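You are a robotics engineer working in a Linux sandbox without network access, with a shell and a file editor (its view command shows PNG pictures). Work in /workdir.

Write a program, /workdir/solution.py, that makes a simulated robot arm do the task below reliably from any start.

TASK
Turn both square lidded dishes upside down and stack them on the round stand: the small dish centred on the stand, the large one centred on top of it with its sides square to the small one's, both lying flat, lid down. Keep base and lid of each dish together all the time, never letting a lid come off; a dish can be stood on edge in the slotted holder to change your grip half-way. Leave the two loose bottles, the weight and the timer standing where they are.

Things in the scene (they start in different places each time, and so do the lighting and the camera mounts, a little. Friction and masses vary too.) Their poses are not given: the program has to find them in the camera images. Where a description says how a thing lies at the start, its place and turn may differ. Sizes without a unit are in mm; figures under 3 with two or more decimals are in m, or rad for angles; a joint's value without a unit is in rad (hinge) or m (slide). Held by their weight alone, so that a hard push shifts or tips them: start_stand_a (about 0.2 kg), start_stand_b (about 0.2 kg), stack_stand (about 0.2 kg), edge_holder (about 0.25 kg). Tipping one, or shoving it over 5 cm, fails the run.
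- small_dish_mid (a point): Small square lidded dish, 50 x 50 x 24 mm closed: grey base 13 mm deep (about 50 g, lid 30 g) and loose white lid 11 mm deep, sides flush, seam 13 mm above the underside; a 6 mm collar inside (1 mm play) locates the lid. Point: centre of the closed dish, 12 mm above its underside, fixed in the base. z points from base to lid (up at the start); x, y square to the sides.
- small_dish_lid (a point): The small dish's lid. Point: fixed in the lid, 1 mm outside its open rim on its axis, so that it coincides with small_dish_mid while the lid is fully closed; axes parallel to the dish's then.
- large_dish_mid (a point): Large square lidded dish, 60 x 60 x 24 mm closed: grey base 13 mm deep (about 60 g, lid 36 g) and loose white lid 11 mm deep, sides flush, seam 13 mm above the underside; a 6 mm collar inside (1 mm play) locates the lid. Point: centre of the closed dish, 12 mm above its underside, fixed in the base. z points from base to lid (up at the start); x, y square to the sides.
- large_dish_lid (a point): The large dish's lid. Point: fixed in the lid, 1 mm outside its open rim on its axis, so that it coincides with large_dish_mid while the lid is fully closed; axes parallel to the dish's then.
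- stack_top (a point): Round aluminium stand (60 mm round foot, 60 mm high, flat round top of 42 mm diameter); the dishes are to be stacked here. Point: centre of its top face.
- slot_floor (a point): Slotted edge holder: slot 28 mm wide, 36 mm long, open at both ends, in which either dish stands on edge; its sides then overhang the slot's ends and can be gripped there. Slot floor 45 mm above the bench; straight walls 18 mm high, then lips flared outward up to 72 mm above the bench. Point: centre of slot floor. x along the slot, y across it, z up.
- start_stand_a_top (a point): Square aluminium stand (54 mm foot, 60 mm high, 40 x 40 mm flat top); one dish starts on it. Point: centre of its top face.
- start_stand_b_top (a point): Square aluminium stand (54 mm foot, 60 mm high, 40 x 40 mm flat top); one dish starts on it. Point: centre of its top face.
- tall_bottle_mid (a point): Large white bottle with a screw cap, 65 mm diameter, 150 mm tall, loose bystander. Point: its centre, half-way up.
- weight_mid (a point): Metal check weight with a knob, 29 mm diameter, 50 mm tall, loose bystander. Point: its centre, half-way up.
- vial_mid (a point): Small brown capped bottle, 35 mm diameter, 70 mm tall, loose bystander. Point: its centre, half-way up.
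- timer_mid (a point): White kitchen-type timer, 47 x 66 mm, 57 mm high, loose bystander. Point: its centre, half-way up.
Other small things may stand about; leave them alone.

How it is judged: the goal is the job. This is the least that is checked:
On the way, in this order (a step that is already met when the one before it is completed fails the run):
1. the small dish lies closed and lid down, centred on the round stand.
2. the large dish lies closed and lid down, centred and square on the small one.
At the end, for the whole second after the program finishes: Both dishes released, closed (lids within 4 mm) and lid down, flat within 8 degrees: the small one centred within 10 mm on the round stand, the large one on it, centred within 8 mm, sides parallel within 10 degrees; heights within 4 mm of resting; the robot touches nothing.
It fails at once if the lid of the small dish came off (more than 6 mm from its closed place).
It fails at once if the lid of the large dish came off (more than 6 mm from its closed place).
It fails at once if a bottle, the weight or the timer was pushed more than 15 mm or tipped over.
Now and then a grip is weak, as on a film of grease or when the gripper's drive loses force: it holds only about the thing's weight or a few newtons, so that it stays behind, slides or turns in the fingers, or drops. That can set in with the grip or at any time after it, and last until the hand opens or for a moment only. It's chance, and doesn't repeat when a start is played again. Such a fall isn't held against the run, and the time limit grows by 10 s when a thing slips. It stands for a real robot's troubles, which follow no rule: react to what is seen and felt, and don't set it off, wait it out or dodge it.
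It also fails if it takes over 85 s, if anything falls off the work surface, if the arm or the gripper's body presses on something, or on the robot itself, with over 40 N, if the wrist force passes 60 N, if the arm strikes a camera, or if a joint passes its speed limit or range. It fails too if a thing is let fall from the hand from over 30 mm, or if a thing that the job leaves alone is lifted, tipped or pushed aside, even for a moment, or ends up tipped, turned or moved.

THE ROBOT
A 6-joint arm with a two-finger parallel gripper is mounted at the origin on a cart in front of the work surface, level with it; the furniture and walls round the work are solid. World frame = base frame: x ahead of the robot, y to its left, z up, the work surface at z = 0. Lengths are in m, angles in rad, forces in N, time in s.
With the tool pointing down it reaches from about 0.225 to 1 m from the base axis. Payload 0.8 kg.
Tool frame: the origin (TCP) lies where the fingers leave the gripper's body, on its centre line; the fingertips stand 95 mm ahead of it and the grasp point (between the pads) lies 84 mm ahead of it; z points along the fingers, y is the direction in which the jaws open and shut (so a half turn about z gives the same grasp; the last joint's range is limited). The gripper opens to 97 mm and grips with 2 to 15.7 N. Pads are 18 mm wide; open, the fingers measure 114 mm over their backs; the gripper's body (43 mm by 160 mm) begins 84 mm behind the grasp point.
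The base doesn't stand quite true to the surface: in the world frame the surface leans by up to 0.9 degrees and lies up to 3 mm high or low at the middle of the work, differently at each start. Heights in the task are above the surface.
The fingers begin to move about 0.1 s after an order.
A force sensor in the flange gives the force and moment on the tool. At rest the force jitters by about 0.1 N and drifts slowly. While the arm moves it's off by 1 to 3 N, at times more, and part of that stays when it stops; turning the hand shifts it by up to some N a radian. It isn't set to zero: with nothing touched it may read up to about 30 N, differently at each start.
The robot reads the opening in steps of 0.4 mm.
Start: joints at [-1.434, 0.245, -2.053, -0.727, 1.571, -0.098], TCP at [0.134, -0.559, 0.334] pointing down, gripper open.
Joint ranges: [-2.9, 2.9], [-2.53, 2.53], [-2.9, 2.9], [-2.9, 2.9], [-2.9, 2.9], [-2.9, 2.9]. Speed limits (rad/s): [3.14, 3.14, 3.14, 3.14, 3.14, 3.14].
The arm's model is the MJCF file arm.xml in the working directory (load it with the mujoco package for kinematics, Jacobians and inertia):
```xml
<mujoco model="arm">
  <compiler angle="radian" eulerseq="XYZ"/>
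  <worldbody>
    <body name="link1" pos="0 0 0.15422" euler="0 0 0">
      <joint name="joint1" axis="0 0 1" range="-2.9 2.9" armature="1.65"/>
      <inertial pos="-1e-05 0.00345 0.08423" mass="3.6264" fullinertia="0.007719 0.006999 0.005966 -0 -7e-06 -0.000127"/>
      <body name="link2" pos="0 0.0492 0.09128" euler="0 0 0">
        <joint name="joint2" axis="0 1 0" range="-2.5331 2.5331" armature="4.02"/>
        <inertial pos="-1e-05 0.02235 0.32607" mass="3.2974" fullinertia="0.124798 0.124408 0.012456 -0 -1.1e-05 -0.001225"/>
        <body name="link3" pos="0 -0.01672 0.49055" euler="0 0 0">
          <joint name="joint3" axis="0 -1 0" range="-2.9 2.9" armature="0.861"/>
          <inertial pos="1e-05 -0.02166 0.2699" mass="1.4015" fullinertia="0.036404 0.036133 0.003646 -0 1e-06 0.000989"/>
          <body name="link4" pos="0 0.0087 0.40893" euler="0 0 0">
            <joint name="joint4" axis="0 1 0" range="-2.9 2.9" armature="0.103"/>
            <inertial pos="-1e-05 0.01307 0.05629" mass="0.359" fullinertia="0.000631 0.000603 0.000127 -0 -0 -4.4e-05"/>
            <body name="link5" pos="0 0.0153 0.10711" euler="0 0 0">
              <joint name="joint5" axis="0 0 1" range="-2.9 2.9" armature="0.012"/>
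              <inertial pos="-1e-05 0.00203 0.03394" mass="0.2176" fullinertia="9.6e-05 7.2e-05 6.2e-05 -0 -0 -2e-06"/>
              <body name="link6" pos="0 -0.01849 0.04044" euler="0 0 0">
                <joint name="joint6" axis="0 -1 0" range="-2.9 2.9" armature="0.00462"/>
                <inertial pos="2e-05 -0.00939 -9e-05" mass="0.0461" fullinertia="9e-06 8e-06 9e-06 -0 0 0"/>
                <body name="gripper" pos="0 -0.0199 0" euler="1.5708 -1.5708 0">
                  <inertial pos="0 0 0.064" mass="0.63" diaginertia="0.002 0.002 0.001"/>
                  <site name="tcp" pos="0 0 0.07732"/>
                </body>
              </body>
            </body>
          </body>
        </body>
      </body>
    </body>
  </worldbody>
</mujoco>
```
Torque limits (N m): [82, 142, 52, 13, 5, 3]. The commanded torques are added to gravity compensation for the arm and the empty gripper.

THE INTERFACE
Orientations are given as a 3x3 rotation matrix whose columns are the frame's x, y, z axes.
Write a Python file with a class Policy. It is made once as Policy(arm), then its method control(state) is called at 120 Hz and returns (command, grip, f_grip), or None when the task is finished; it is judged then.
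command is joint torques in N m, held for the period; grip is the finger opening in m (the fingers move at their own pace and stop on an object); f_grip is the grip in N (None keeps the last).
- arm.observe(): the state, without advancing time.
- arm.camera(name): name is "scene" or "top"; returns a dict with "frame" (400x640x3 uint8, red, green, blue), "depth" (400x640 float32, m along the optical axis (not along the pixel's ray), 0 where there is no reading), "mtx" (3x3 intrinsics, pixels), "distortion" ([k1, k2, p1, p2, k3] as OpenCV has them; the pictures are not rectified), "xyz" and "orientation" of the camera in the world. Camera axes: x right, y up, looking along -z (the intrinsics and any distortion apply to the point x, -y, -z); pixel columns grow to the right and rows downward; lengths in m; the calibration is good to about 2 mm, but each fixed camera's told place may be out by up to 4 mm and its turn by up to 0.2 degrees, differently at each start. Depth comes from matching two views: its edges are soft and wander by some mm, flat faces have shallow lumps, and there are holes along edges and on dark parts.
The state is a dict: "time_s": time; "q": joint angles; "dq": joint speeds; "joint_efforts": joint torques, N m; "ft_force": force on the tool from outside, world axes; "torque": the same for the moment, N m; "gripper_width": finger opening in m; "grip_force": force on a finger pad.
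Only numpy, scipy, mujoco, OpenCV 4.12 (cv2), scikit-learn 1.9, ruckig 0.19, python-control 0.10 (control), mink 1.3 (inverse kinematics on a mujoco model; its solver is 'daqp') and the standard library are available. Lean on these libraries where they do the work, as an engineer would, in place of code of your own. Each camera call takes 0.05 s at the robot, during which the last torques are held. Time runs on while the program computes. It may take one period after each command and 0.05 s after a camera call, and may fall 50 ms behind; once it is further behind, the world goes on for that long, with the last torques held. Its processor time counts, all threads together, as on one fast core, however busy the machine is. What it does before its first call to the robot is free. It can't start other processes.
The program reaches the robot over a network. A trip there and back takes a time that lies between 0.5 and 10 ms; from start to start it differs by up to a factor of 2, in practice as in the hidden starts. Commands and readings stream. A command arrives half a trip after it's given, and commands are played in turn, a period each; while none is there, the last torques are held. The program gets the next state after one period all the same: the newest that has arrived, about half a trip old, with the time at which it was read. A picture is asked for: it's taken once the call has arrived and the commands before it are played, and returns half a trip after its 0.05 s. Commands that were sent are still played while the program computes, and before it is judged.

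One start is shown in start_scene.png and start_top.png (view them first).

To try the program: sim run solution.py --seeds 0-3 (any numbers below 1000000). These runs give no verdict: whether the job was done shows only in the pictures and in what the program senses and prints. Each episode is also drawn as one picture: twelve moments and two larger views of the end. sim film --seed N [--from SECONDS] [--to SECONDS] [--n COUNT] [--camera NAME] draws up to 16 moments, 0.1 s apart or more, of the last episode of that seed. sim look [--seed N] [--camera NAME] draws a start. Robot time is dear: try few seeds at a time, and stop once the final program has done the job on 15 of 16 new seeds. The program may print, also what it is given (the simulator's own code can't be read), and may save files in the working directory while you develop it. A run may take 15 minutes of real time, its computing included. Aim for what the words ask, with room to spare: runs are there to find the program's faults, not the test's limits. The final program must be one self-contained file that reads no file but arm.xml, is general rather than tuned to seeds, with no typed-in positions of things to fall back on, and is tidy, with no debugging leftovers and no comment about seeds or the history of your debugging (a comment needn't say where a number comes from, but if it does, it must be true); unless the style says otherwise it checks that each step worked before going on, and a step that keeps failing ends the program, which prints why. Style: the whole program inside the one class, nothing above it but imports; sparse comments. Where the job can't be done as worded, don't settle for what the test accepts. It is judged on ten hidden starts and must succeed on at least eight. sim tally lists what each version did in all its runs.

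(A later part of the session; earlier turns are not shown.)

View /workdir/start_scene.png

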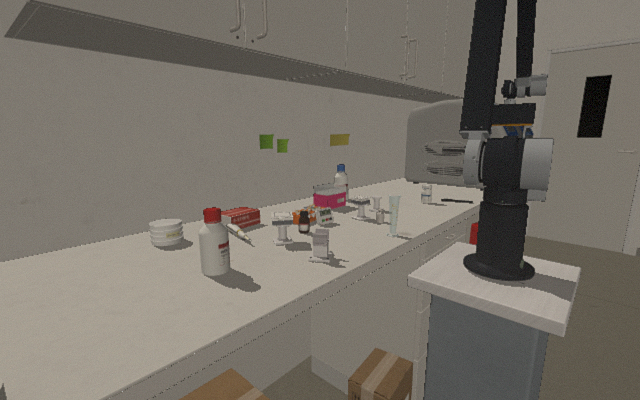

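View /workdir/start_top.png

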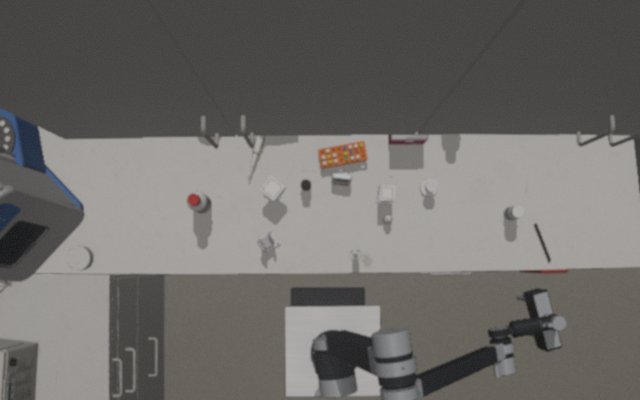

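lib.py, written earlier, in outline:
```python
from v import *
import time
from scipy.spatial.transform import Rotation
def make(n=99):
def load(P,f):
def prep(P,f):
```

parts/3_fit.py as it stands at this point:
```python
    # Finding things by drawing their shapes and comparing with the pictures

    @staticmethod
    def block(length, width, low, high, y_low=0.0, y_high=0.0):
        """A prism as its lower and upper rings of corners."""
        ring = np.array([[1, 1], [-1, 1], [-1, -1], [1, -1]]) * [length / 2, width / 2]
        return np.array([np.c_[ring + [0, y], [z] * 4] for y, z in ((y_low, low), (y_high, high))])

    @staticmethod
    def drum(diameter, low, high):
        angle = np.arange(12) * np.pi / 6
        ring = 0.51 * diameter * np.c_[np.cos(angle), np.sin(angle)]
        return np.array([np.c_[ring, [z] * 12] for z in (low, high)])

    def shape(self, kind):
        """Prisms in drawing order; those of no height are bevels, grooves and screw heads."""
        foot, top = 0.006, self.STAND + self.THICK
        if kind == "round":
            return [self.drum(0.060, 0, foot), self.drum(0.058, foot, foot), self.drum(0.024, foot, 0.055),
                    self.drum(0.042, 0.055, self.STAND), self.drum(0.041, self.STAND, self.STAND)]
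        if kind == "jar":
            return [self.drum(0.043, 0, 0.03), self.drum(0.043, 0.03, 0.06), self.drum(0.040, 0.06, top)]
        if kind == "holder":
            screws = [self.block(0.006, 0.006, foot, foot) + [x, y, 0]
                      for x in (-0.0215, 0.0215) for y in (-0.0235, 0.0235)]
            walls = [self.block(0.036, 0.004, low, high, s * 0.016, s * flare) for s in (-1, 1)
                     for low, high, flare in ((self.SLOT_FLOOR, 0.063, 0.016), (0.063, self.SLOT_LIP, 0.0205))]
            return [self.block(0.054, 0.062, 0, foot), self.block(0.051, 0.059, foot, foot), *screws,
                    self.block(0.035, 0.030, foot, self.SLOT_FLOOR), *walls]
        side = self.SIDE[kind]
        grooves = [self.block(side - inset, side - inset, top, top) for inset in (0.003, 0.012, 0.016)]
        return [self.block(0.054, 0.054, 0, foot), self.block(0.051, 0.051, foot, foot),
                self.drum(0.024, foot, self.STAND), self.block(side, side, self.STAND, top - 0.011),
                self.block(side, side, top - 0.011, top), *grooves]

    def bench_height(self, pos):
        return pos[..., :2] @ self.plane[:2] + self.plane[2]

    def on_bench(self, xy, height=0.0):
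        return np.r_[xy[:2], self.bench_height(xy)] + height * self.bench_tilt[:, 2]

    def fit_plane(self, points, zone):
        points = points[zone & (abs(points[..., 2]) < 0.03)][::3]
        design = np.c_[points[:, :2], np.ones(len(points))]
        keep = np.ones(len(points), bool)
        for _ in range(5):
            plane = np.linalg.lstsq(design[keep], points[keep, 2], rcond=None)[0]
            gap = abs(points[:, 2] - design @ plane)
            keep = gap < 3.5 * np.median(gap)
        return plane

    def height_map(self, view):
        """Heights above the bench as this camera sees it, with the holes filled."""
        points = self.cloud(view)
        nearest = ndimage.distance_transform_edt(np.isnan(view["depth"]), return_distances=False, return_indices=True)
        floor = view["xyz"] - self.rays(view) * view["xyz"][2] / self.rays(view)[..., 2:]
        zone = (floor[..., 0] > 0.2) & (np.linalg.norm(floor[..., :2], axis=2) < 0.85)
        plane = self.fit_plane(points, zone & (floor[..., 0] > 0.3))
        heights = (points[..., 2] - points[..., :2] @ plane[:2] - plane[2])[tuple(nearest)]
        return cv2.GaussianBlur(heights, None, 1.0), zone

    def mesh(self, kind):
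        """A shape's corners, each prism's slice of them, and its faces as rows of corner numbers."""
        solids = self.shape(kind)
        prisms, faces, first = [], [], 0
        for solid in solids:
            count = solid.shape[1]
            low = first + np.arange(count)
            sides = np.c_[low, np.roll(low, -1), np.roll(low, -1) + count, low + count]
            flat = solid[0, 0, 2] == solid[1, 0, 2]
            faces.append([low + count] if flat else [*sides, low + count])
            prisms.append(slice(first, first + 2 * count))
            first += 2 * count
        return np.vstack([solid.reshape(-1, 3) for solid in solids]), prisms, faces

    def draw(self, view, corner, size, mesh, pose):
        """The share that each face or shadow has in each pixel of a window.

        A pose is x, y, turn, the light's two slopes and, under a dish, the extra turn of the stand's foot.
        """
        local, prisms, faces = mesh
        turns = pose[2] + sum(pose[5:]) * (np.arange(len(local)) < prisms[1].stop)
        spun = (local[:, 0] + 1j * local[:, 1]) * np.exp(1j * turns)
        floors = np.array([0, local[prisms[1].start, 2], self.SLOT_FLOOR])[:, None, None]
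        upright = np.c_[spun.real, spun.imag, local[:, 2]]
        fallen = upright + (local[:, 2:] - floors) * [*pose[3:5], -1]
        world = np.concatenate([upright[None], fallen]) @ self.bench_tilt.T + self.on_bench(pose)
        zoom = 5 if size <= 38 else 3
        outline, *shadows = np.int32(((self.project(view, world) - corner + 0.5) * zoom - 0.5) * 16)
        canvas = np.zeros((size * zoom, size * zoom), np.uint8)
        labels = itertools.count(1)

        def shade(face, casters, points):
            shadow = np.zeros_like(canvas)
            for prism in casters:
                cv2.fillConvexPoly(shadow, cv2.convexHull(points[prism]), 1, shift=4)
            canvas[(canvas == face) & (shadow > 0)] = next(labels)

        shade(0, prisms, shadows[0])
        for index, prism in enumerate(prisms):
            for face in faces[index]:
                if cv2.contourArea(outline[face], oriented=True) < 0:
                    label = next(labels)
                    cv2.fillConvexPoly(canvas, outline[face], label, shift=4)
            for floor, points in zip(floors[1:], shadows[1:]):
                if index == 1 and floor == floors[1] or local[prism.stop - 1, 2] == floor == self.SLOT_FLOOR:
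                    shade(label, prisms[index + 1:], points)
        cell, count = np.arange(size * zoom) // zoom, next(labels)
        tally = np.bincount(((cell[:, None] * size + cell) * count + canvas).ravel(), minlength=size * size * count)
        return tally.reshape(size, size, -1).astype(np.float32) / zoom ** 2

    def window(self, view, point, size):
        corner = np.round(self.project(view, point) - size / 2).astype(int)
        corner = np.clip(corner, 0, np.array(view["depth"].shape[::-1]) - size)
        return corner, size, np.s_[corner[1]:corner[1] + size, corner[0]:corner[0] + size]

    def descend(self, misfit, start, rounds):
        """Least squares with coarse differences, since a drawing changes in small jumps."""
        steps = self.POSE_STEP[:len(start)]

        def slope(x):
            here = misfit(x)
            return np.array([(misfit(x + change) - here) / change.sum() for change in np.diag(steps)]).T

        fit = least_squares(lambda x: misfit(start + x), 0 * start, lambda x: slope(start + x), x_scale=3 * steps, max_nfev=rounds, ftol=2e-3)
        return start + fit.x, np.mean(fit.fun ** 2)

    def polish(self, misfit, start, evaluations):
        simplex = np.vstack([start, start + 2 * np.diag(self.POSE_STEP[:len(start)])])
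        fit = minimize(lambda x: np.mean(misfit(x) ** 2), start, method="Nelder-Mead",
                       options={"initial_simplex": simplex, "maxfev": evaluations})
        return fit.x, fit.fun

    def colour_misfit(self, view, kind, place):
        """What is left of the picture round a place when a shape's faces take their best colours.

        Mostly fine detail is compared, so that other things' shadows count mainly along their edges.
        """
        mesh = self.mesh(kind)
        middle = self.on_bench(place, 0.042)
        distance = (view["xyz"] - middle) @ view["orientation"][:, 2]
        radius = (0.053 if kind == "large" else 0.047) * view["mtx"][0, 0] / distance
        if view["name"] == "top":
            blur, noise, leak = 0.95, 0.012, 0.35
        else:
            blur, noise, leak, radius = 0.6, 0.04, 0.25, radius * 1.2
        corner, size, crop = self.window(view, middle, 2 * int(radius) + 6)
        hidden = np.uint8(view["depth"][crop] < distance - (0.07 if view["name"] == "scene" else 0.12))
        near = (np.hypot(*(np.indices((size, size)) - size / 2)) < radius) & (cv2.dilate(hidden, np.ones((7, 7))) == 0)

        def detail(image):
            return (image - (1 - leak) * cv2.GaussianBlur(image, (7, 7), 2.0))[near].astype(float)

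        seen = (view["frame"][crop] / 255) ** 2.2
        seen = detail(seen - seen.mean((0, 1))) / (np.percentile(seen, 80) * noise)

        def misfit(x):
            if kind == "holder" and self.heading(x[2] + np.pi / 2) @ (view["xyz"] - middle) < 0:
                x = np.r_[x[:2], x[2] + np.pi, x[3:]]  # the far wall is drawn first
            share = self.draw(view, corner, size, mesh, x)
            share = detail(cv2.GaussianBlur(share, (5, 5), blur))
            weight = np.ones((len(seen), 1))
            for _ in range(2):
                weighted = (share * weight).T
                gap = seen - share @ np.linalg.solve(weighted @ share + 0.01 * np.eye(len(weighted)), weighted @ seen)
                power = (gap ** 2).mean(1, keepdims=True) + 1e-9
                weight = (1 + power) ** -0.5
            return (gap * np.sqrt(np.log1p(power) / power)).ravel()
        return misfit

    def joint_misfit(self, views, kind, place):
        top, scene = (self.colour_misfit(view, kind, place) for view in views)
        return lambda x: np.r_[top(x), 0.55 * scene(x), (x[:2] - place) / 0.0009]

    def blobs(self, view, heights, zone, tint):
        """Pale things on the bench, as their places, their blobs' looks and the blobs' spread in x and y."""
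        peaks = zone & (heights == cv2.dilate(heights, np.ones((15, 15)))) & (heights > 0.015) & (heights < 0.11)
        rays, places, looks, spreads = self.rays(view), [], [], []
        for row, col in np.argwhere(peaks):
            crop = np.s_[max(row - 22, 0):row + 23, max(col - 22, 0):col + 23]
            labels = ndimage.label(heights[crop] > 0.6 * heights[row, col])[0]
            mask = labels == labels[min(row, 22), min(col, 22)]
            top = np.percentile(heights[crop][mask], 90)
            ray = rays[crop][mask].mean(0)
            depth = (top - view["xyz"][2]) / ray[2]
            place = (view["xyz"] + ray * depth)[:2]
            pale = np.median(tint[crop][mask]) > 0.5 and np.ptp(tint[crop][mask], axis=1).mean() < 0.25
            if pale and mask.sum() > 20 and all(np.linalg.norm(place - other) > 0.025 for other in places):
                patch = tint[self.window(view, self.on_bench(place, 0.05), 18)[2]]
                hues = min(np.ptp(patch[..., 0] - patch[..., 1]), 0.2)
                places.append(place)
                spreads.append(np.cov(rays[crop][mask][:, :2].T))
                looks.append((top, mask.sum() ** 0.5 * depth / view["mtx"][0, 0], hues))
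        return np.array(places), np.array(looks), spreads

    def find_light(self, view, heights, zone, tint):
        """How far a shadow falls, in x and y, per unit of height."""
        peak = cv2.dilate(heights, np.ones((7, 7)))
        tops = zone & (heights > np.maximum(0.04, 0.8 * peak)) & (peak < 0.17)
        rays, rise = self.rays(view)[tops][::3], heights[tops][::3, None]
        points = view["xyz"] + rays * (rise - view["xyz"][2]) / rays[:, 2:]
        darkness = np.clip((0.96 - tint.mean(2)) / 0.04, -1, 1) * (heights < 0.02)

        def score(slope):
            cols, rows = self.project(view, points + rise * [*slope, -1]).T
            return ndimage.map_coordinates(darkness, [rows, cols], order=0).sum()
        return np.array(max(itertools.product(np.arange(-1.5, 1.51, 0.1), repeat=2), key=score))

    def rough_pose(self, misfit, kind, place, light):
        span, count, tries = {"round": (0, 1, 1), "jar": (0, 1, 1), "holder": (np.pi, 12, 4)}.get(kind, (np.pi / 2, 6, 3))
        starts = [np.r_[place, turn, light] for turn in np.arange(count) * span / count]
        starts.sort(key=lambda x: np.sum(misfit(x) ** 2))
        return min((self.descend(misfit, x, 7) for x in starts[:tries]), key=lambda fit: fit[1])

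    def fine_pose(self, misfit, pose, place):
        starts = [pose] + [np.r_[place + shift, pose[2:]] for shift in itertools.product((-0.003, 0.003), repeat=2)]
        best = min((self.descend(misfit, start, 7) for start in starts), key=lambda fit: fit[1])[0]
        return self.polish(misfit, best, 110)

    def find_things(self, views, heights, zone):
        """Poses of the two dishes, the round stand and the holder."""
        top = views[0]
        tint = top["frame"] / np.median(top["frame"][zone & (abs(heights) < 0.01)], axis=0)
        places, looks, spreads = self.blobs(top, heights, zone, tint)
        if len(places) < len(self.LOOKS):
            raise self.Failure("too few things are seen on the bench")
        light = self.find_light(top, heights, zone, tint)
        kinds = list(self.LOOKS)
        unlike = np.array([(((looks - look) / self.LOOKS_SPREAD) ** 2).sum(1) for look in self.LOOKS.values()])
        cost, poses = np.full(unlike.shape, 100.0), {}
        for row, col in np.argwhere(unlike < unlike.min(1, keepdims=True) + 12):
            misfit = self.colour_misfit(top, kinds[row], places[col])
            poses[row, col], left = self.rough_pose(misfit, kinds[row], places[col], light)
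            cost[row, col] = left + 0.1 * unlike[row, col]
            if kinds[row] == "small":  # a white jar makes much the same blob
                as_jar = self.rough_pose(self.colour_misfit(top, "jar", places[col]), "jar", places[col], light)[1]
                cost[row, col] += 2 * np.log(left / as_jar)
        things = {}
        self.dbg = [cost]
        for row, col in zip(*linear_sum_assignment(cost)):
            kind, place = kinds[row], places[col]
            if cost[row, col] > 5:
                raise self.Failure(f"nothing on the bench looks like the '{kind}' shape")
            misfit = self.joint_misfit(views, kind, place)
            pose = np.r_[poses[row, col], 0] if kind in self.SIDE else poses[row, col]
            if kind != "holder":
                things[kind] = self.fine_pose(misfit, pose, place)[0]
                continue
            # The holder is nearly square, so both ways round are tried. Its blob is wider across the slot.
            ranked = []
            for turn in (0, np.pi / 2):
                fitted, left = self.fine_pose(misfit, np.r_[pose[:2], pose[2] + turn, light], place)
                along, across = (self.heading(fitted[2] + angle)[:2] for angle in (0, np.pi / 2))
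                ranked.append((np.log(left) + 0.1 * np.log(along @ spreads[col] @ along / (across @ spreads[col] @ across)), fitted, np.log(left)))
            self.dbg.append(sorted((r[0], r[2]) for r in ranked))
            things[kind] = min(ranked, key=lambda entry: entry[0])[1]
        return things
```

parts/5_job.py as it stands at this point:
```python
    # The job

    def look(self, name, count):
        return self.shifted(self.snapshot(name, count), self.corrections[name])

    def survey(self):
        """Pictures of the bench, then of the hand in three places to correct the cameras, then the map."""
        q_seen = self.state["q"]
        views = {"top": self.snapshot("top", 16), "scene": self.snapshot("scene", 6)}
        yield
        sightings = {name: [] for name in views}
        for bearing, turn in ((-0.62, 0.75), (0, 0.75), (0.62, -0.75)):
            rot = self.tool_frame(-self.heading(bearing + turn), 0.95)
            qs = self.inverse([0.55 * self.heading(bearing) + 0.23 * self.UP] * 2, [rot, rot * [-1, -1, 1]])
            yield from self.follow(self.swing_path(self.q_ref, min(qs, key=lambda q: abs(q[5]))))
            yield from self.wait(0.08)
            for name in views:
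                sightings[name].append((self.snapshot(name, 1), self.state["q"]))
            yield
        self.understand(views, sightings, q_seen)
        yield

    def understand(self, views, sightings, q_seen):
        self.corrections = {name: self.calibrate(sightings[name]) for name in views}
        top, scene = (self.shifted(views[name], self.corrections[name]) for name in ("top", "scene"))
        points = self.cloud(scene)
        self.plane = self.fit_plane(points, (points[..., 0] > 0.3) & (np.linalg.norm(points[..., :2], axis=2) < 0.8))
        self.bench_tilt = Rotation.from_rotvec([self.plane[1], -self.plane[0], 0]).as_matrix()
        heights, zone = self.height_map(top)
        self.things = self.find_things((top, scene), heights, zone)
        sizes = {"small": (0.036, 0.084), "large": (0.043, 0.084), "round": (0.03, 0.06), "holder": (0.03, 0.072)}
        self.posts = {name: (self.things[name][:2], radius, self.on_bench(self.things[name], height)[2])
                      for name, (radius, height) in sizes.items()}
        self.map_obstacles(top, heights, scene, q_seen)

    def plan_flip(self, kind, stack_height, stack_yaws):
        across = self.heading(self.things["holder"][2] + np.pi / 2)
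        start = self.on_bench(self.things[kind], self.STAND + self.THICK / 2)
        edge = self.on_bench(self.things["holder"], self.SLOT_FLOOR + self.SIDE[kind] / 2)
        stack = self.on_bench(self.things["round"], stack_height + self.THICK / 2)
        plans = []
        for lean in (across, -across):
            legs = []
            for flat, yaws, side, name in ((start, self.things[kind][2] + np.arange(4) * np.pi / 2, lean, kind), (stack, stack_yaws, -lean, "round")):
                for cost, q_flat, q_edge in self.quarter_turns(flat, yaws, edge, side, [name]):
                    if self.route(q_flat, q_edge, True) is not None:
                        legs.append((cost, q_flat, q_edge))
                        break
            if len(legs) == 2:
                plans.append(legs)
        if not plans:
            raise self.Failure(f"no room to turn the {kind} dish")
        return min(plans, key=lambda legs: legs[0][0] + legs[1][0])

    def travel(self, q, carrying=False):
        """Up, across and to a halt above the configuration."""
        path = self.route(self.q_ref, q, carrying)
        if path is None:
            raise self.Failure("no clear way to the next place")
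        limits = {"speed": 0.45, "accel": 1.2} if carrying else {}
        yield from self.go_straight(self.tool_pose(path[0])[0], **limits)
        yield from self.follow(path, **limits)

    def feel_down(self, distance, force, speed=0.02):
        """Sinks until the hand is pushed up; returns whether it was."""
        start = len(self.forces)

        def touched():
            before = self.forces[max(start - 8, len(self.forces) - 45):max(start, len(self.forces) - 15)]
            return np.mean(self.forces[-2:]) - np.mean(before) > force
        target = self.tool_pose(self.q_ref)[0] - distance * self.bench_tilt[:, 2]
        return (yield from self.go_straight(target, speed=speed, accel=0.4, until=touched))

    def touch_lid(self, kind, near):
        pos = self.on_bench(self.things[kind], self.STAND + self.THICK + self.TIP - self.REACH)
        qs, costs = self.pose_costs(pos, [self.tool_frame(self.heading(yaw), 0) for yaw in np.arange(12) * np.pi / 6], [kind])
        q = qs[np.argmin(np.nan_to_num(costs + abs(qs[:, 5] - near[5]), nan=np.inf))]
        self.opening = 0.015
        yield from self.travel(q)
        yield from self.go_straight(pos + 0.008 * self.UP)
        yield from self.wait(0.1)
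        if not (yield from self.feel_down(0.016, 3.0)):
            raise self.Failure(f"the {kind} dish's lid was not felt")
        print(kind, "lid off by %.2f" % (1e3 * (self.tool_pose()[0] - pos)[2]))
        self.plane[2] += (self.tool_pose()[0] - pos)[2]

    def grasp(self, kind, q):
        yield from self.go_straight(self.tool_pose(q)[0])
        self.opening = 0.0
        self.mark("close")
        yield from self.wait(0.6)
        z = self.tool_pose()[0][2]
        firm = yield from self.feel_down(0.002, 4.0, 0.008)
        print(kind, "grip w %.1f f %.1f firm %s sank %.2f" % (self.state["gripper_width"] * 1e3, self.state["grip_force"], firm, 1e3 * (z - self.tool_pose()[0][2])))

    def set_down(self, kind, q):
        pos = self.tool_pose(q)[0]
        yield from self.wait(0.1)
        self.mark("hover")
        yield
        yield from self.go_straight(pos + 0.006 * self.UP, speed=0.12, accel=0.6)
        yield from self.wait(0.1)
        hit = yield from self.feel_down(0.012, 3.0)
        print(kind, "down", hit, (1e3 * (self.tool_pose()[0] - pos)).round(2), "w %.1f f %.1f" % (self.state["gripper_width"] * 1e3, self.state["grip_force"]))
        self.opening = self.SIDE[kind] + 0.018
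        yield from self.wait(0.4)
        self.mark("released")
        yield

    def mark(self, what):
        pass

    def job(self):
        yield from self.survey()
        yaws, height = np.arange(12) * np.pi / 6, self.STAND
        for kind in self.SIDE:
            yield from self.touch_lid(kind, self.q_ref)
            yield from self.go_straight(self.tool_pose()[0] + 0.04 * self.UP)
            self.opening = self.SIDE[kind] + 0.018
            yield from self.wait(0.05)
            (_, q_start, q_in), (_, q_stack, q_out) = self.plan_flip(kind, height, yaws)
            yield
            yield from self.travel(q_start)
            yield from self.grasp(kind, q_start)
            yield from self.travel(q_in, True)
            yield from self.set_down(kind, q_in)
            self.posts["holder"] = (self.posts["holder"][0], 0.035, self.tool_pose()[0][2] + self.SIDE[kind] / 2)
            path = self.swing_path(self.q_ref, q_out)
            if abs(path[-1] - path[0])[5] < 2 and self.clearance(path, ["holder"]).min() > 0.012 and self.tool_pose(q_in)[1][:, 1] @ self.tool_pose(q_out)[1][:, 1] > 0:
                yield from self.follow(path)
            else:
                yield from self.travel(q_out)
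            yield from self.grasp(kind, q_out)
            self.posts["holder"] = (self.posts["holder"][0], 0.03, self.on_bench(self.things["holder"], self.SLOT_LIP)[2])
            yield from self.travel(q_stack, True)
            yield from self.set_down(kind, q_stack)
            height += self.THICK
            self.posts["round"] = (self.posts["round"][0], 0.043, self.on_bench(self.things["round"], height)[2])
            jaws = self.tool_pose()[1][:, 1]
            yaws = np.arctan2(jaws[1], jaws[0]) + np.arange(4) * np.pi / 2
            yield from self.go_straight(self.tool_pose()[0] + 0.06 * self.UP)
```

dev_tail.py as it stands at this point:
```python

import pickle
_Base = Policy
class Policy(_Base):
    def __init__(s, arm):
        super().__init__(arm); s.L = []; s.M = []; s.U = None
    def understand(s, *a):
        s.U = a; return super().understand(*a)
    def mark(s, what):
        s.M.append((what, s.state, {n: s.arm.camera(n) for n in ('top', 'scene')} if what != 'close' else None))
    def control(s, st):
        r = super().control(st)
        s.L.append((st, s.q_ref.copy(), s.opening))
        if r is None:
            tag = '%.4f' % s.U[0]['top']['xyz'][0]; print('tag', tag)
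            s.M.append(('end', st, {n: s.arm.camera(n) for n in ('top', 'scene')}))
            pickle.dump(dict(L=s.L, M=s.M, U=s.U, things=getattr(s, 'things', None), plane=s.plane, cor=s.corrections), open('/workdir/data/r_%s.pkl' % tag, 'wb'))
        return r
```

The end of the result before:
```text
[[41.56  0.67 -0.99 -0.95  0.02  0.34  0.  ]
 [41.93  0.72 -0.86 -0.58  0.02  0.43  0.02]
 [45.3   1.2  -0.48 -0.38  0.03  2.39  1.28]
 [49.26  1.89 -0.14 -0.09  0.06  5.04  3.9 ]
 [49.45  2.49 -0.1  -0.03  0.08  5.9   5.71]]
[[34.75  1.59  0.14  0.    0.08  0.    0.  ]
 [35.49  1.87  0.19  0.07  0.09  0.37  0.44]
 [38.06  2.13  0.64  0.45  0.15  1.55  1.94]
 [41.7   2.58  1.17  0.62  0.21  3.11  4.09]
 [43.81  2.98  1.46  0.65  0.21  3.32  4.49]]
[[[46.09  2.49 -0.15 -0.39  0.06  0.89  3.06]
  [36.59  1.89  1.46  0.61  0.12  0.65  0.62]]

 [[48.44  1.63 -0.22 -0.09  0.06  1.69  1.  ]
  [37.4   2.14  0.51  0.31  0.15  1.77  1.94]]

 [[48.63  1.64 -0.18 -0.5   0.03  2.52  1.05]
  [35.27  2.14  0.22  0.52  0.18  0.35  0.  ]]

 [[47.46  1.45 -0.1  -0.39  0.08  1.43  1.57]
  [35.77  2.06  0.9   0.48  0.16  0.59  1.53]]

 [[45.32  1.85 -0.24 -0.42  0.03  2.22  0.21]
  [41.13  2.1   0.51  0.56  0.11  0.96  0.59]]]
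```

```bash
cd /workdir; sed -i 's/+= 2 \* np.log(left/+= 4 * np.log(left/' parts/3_fit.py; python - <<'E'
s=open('parts/3_fit.py').read()
s=s.replace("        self.dbg = [cost]\n","").replace("            self.dbg.append(sorted((r[0], r[2]) for r in ranked))\n","")
s=s.replace("                ranked.append((np.log(left) + 0.1 * np.log(along @ spreads[col] @ along / (across @ spreads[col] @ across)), fitted, np.log(left)))","                oblong = across @ spreads[col] @ across / (along @ spreads[col] @ along)\n                ranked.append((left / oblong ** 0.1, fitted))")
open('parts/3_fit.py','w').write(s)
s=open('parts/5_job.py').read()
a=s.index("    def grasp");b=s.index("    def mark")
s=s[:a]+'''    def grasp(self, kind, q):
        pos = self.tool_pose(q)[0]
        for _ in range(3):
            yield from self.go_straight(pos)
            self.opening = 0.0
            self.mark("close")
            yield from self.wait(0.55)
            z, f0 = self.tool_pose()[0][2], np.mean(self.forces[-10:])
            yield from self.go_straight(pos - 0.004 * self.UP, speed=0.01, accel=0.4, until=lambda: np.mean(self.forces[-3:]) > f0 + 5 or self.tool_pose()[0][2] < z - 0.001)
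            sank = z - self.tool_pose()[0][2]
            print("%.1f" % self.state["time_s"], kind, "grip w %.1f f %.1f push %.1f sank %.2f" % (self.state["gripper_width"] * 1e3, self.state["grip_force"], np.mean(self.forces[-3:]) - f0, 1e3 * sank))
            if sank < 0.0008:
                return
            self.opening = self.SIDE[kind] + 0.018
            yield from self.wait(0.35)

    def set_down(self, kind, q):
        pos = self.tool_pose(q)[0]
        yield from self.go_straight(pos + 0.045 * self.UP, speed=0.3, accel=1.2)
        yield from self.wait(0.1)
        self.mark("hover")
        yield
        hit = yield from self.feel_down(0.040, 5.0, 0.05)
        if not hit:
            yield from self.wait(0.1)
            hit = yield from self.feel_down(0.012, 3.0, 0.015)
        print("%.1f" % self.state["time_s"], kind, "down", hit, (1e3 * (self.tool_pose()[0] - pos)).round(2), "w %.1f f %.1f" % (self.state["gripper_width"] * 1e3, self.state["grip_force"]))
        if not hit or abs(self.tool_pose()[0] - pos)[2] > 0.008:
            raise self.Failure("bad landing")
        self.opening = self.SIDE[kind] + 0.018
        yield from self.wait(0.4)
        self.mark("released")
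        yield

'''+s[b:]
s=s.replace("self.q_ref, q)\n            if abs","XX")
s=s.replace('''            yield from self.travel(q_in, True)''','''            yield from self.travel(q_in, True)''')
open('parts/5_job.py','w').write(s)
s=open('dev_tail.py').read()
s=s.replace("s.M.append(('end', st, {n: s.arm.camera(n) for n in ('top', 'scene')}))","s.mark('end'); pickle.dump(s.U, open('/workdir/data/u_%s.pkl' % tag, 'wb'))").replace("U=s.U, ","")
open('dev_tail.py','w').write(s)
E
cat parts/*.py dev_tail.py > dev.py; sim run dev.py --seeds 23-29 | grep -v drawn
```

```text
seed 23: ran (20.99 s, 4.05 s of it while the program computed)
  peaks (forces smoothed over 0.04 s; joint_speed as a share of its limit): {'wrist_N': 4.64, 'joint_speed': 0.54}
  printed:
    small lid off by 0.26
    15.3 small grip w 50.0 f 15.7 push 5.5 sank 0.04
    19.6 small down True [ 0.33 -0.36 18.81] w 50.0 f 15.7
    stopped at 19.6 s: bad landing
    tag 0.3034
seed 24: ran (49.36 s, 4.09 s of it while the program computed)
  peaks (forces smoothed over 0.04 s; joint_speed as a share of its limit): {'wrist_N': 6.07, 'joint_speed': 0.54}
  printed:
    small lid off by 0.32
    15.2 small grip w 50.0 f 15.7 push 5.1 sank -0.05
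    20.2 small down True [ 0.56  0.55 -1.11] w 50.0 f 15.7
    23.0 small grip w 50.0 f 15.7 push 5.2 sank -0.08
    27.9 small down True [0.43 0.24 0.28] w 50.0 f 15.7
    large lid off by 1.42
    34.2 large grip w 59.9 f 15.7 push 5.0 sank -0.05
    39.1 large down True [ 0.45  0.51 -1.66] w 59.9 f 15.7
    41.9 large grip w 59.9 f 15.7 push 5.2 sank -0.08
    46.8 large down True [ 0.41  0.28 -1.2 ] w 59.9 f 15.7
    tag 0.3118
seed 25: ran (51.8 s, 3.98 s of it while the program computed)
  peaks (forces smoothed over 0.04 s; joint_speed as a share of its limit): {'wrist_N': 4.98, 'joint_speed': 0.54}
  printed:
    small lid off by -0.14
    15.5 small grip w 50.0 f 15.7 push 5.3 sank 0.02
    20.2 small down True [-0.54 -0.2  -1.66] w 50.0 f 15.7
    24.5 small grip w 50.0 f 15.7 push 5.1 sank -0.02
    29.0 small down True [-0.09 -0.12 -0.1 ] w 50.0 f 15.7
    large lid off by 0.36
    35.5 large grip w 59.9 f 15.7 push 5.1 sank -0.03
    40.3 large down True [-0.07 -0.15  1.37] w 59.9 f 15.7
    44.6 large grip w 59.9 f 15.7 push 5.1 sank 0.00
    49.2 large down True [-0.17 -0.1  -0.05] w 59.9 f 15.7
    tag 0.3333
seed 26: ran (54.63 s, 3.93 s of it while the program computed)
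  peaks (forces smoothed over 0.04 s; joint_speed as a share of its limit): {'wrist_N': 4.7, 'joint_speed': 0.54}
  printed:
    small lid off by 1.07
    14.1 small grip w 50.0 f 15.7 push 5.1 sank 0.03
    18.8 small down True [-0.39 -0.01 -0.41] w 50.0 f 15.6
    21.9 small grip w 50.0 f 15.7 push 5.2 sank -0.03
    27.6 small down True [ 0.15 -0.31 -1.31] w 50.0 f 15.7
    large lid off by -0.27
    34.5 large grip w 59.9 f 15.6 push 5.4 sank 0.04
    39.9 large down True [ 0.14 -0.12  0.78] w 59.9 f 15.6
    44.5 large grip w 59.9 f 15.7 push 4.0 sank 1.07
    45.7 large grip w 59.9 f 6.0 push 1.1 sank 1.08
    46.9 large grip w 59.9 f 2.8 push -0.4 sank 1.01
    53.0 large down False [ 0.   -0.19 -6.96] w 77.8 f 0.0
    stopped at 53.0 s: bad landing
    tag 0.3149
seed 27: ran (53.42 s, 3.92 s of it while the program computed)
  peaks (forces smoothed over 0.04 s; joint_speed as a share of its limit): {'wrist_N': 5.37, 'joint_speed': 0.54}
  printed:
    small lid off by -1.01
    14.4 small grip w 50.0 f 15.7 push 5.1 sank -0.03
    19.3 small down True [0.83 0.4  0.44] w 50.0 f 15.7
    23.7 small grip w 50.0 f 15.7 push 5.1 sank 0.01
    28.4 small down True [ 0.4   0.26 -1.6 ] w 50.0 f 15.7
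    large lid off by -0.54
    37.1 large grip w 59.9 f 15.7 push 5.1 sank 0.03
    41.9 large down True [ 0.3   0.08 -0.79] w 59.9 f 15.7
    46.3 large grip w 59.9 f 15.7 push 5.0 sank 0.01
    50.9 large down True [ 0.33  0.23 -0.84] w 59.9 f 15.7
    tag 0.2993
seed 28: ran (53.17 s, 4.17 s of it while the program computed)
  peaks (forces smoothed over 0.04 s; joint_speed as a share of its limit): {'wrist_N': 5.29, 'joint_speed': 0.54}
  printed:
    small lid off by 2.94
    15.3 small grip w 50.0 f 15.7 push 5.5 sank 0.02
    20.0 small down True [0.47 0.22 0.14] w 50.0 f 15.7
    24.4 small grip w 50.0 f 15.7 push 5.2 sank -0.05
    29.5 small down True [ 0.67 -0.15 -0.67] w 50.0 f 15.7
    large lid off by 0.08
    36.6 large grip w 59.9 f 15.7 push 5.6 sank 0.02
    41.3 large down True [0.43 0.24 0.34] w 59.9 f 15.7
    45.8 large grip w 59.9 f 15.7 push 5.1 sank -0.04
    50.6 large down True [ 0.5  -0.04 -0.69] w 59.9 f 15.7
    tag 0.2870
seed 29: ran (54.17 s, 3.82 s of it while the program computed)
  peaks (forces smoothed over 0.04 s; joint_speed as a share of its limit): {'wrist_N': 9.03, 'joint_speed': 0.54}
  printed:
    small lid off by 2.56
    14.0 small grip w 50.0 f 15.7 push 5.2 sank -0.06
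    19.0 small down True [ 0.2  -0.62 -0.39] w 50.0 f 15.7
    23.9 small grip w 50.0 f 15.7 push 6.6 sank 0.03
    28.9 small down True [ 0.43 -0.28 -0.68] w 50.0 f 15.7
    large lid off by 0.50
    36.2 large grip w 59.9 f 15.7 push 5.2 sank -0.04
    41.5 large down True [ 0.1  -0.49 -0.18] w 59.9 f 15.7
    46.5 large grip w 59.9 f 15.7 push 5.0 sank -0.03
    51.6 large down True [ 0.22 -0.17 -1.67] w 59.9 f 15.7
    tag 0.3273
7 run
```

```bash
cd /workdir; cat > pl.py <<'E'
from lib import *
import sys
fig,a=plt.subplots(4,len(sys.argv[1:])//3,figsize=(22,13),squeeze=False)
for j in range(len(sys.argv[1:])//3):
    tag,t0,t1=sys.argv[1+3*j:4+3*j];d=pickle.load(open('data/r_%s.pkl'%tag,'rb'));L=[l for l in d['L'] if float(t0)<l[0]['time_s']<float(t1)];t=[l[0]['time_s'] for l in L]
    g=lambda q:(fk(q)[0]+.084*fk(q)[1][:,2])*1e3
    F=np.array([l[0]['ft_force'] for l in L]);a[0,j].plot(t,F-F[:20].mean(0));a[1,j].plot(t,[g(l[0]['q'])[2] for l in L]);a[1,j].plot(t,[g(l[1])[2] for l in L])
    a[2,j].plot(t,[l[0]['gripper_width']*1e3 for l in L]);a[2,j].plot(t,[l[2]*1e3 for l in L]);a[3,j].plot(t,[l[0]['grip_force'] for l in L])
for x in a.ravel():x.grid()
plt.tight_layout();plt.savefig('a.png',dpi=80)
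E
python pl.py 0.3149 43.5 47.6 0.3034 18.3 20 0.3118 18.3 23.6; cat > mk.py <<'E'
from lib import *
import sys
P=make();rows=[]
for tag in sys.argv[1:]:
    d=pickle.load(open('data/r_%s.pkl'%tag,'rb'));r=[[],[]]
    for w,st,V in d['M']:
        if V is None:continue
        p=P.tool_pose(st['q'])[0]-[0,0,.02]
        for k,n in enumerate(V):
            v=P.shifted(V[n],d['cor'][n]);u,x=P.project(v,p).astype(int);h=26 if k==0 else 34
            r[k].append(cv2.resize(v['frame'][x-h:x+h,u-h:u+h],(210,210),interpolation=cv2.INTER_CUBIC))
    rows+=[np.hstack((x+[x[0]*0]*9)[:9]) for x in r]
cv2.imwrite('b.png',np.vstack(rows)[...,::-1])
E
python mk.py 0.3034 0.3118 0.3333 0.3149
```

View /workdir/a.png

View /workdir/b.png

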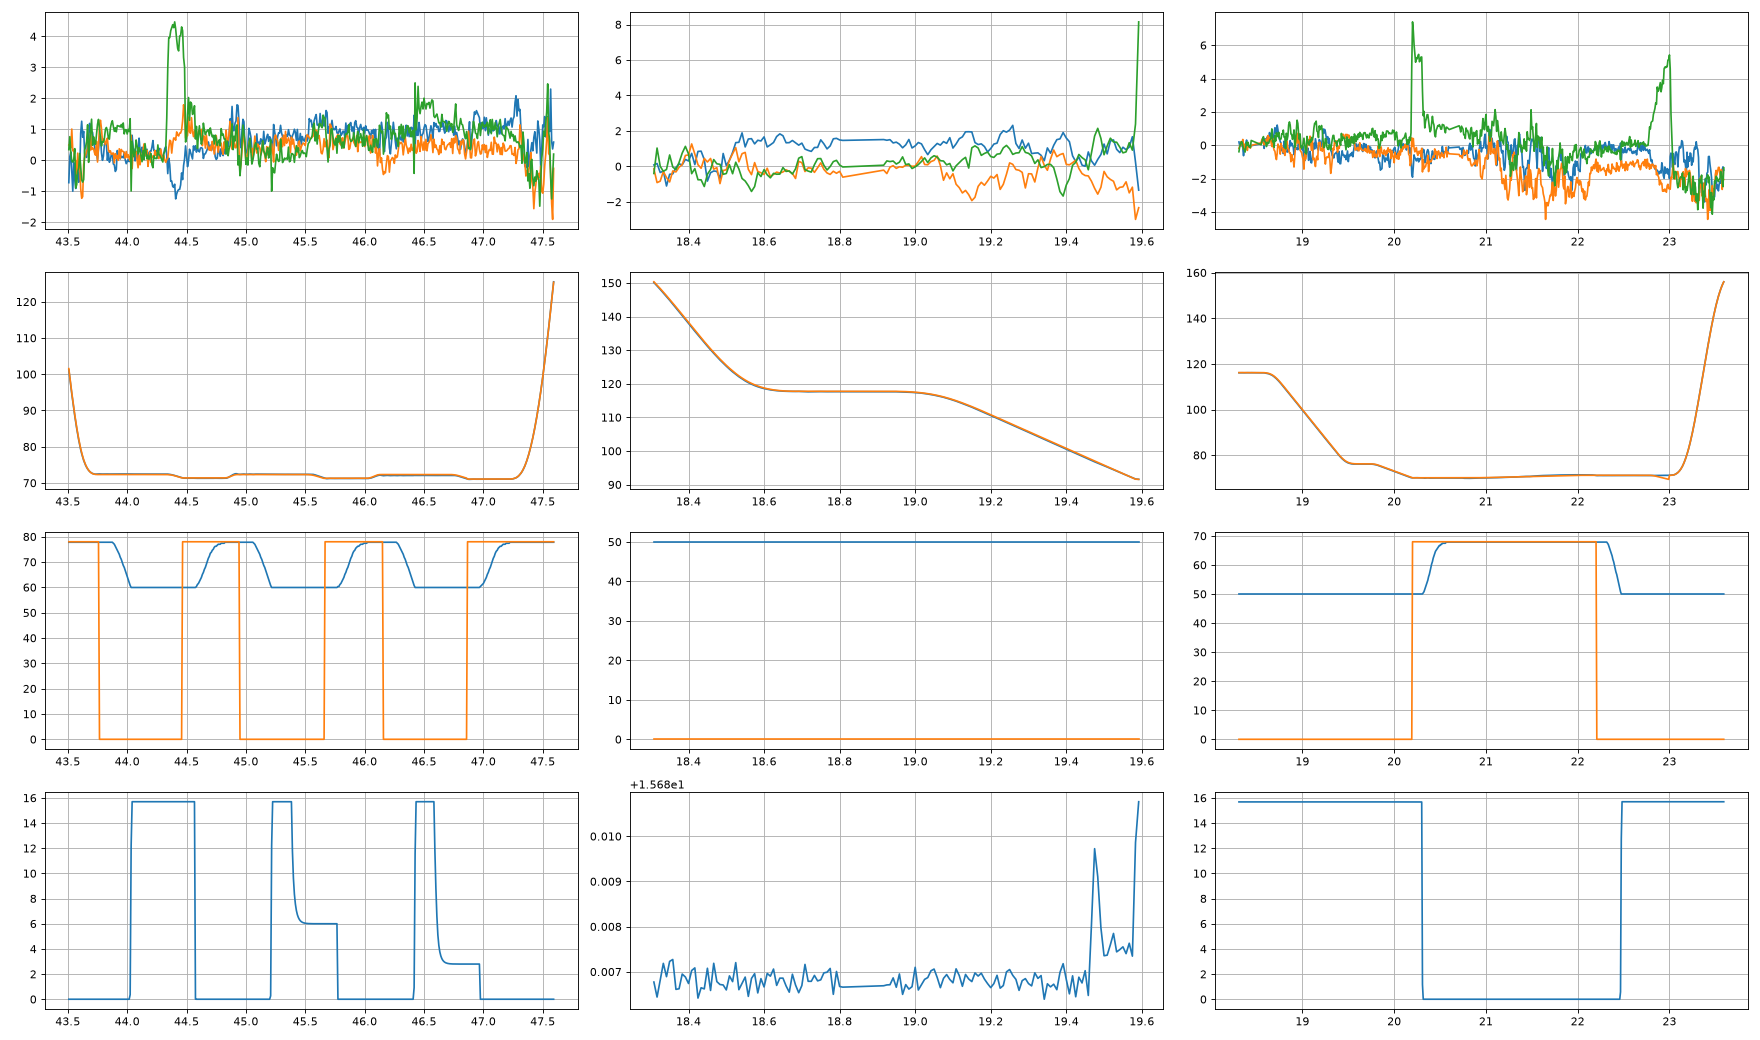

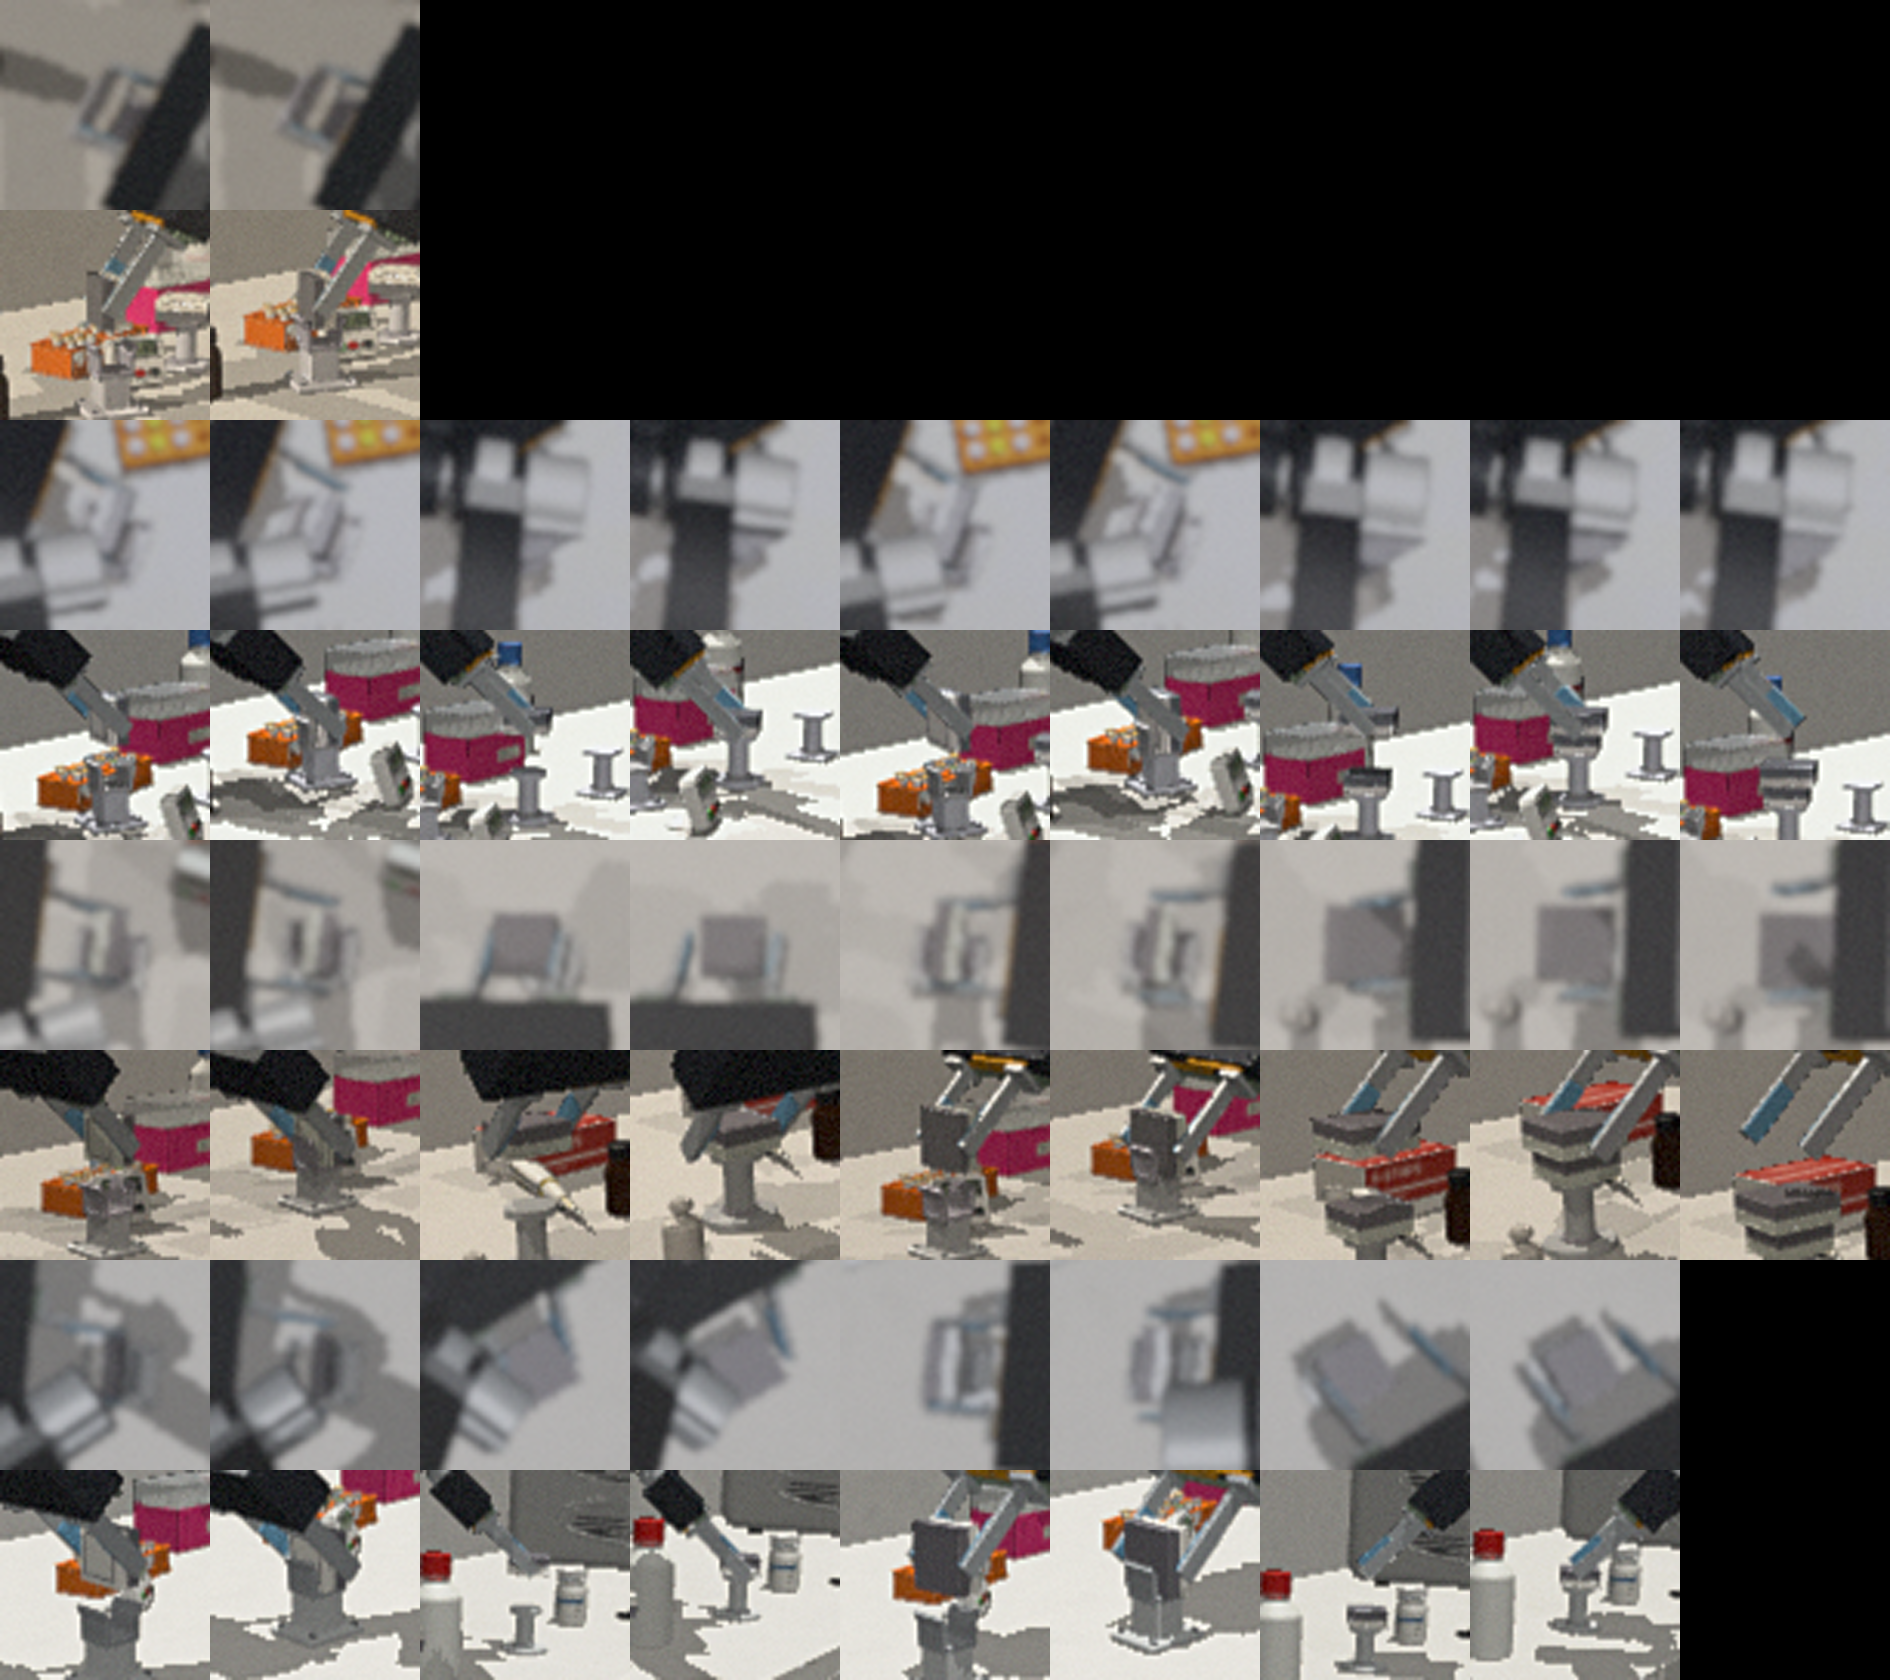

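```bash
cd /workdir; cat > t17.py <<'E'
from lib import *
for f in sorted(glob.glob('data/r_*')):
    d=pickle.load(open(f,'rb'));L=d['L'];t=np.array([l[0]['time_s'] for l in L]);F=np.array([l[0]['ft_force'][2] for l in L]);o=[]
    for w,st,V in d['M']:
        if w=='hover':
            i=np.searchsorted(t,st['time_s']);r=[F[k-2:k].mean()-F[max(i-8,k-45):max(i,k-15)].mean() for k in range(i+2,min(i+150,len(F)))];o.append((max(r[:100]),max(r[100:] or [0])))
    gf=np.array([l[0]['grip_force'] for l in L]);print(f,np.array(o).T.ravel(),'weak ticks',((gf>1)&(gf<14)).sum())
P=make();V=prep(P,'data/u_0.3034.pkl');v=V['top'];h,z=P.height_map(v);tint=v['frame']/np.median(v['frame'][z&(abs(h)<.01)],0);pl=P.blobs(v,h,z,tint)[0];p=pl[np.argmin(np.linalg.norm(pl-P.things['holder'][:2],axis=1))]
m=P.joint_misfit((v,V['scene']),'holder',p);x=P.things['holder'];print((x[:2]-p)*1e3,x[2:],np.mean(m(x)**2))
g=np.arange(-.012,.0121,.002);print(np.array([[np.mean(m(np.r_[p+[a,b],-.45,-.12,-1.2])**2) for b in g] for a in g]))
E
python t17.py
```

```text
data/r_0.2870.pkl [1.15 1.18 0.99 0.8  0.98 0.96 0.8  1.08] weak ticks 10
data/r_0.2993.pkl [1.19 2.1  1.04 0.89 0.43 0.69 0.67 0.85] weak ticks 11
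data/r_0.3034.pkl [1.43 0.  ] weak ticks 3
data/r_0.3118.pkl [1.06 0.94 1.44 1.31 0.66 0.57 0.54 0.82] weak ticks 12
data/r_0.3149.pkl [0.45 2.02 1.34 1.58 1.23 0.66 0.88 0.41] weak ticks 107
data/r_0.3273.pkl [0.62 2.08 0.74 2.06 0.41 0.95 0.59 0.87] weak ticks 13
data/r_0.3333.pkl [1.38 1.79 0.69 1.66 0.4  0.4  0.81 1.42] weak ticks 12
[ 5.67 -3.13] [ 2.69 -0.25 -1.11] 1.2968552000161442
[[1.82 1.82 1.83 1.82 1.8  1.8  1.78 1.77 1.76 1.78 1.79 1.8  1.81]
 [1.76 1.76 1.77 1.76 1.75 1.75 1.74 1.74 1.75 1.78 1.79 1.79 1.8 ]
 [1.69 1.69 1.69 1.7  1.7  1.7  1.69 1.71 1.73 1.76 1.78 1.78 1.78]
 [1.61 1.59 1.6  1.61 1.63 1.62 1.65 1.69 1.73 1.75 1.76 1.77 1.78]
 [1.53 1.5  1.53 1.54 1.55 1.57 1.6  1.66 1.69 1.72 1.73 1.75 1.78]
 [1.45 1.44 1.44 1.45 1.47 1.5  1.53 1.59 1.64 1.66 1.69 1.74 1.77]
 [1.4  1.34 1.34 1.36 1.39 1.42 1.47 1.54 1.58 1.62 1.67 1.71 1.74]
 [1.37 1.28 1.24 1.27 1.33 1.37 1.42 1.47 1.51 1.56 1.64 1.69 1.72]
 [1.44 1.33 1.24 1.25 1.31 1.34 1.41 1.45 1.47 1.53 1.6  1.66 1.7 ]
 [1.49 1.41 1.35 1.32 1.32 1.34 1.39 1.41 1.44 1.51 1.58 1.62 1.65]
 [1.5  1.46 1.44 1.42 1.39 1.41 1.43 1.42 1.46 1.5  1.55 1.58 1.61]
 [1.55 1.51 1.49 1.47 1.46 1.48 1.47 1.48 1.52 1.53 1.54 1.55 1.58]
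 [1.6  1.57 1.54 1.52 1.51 1.52 1.52 1.53 1.56 1.57 1.57 1.56 1.58]]
```

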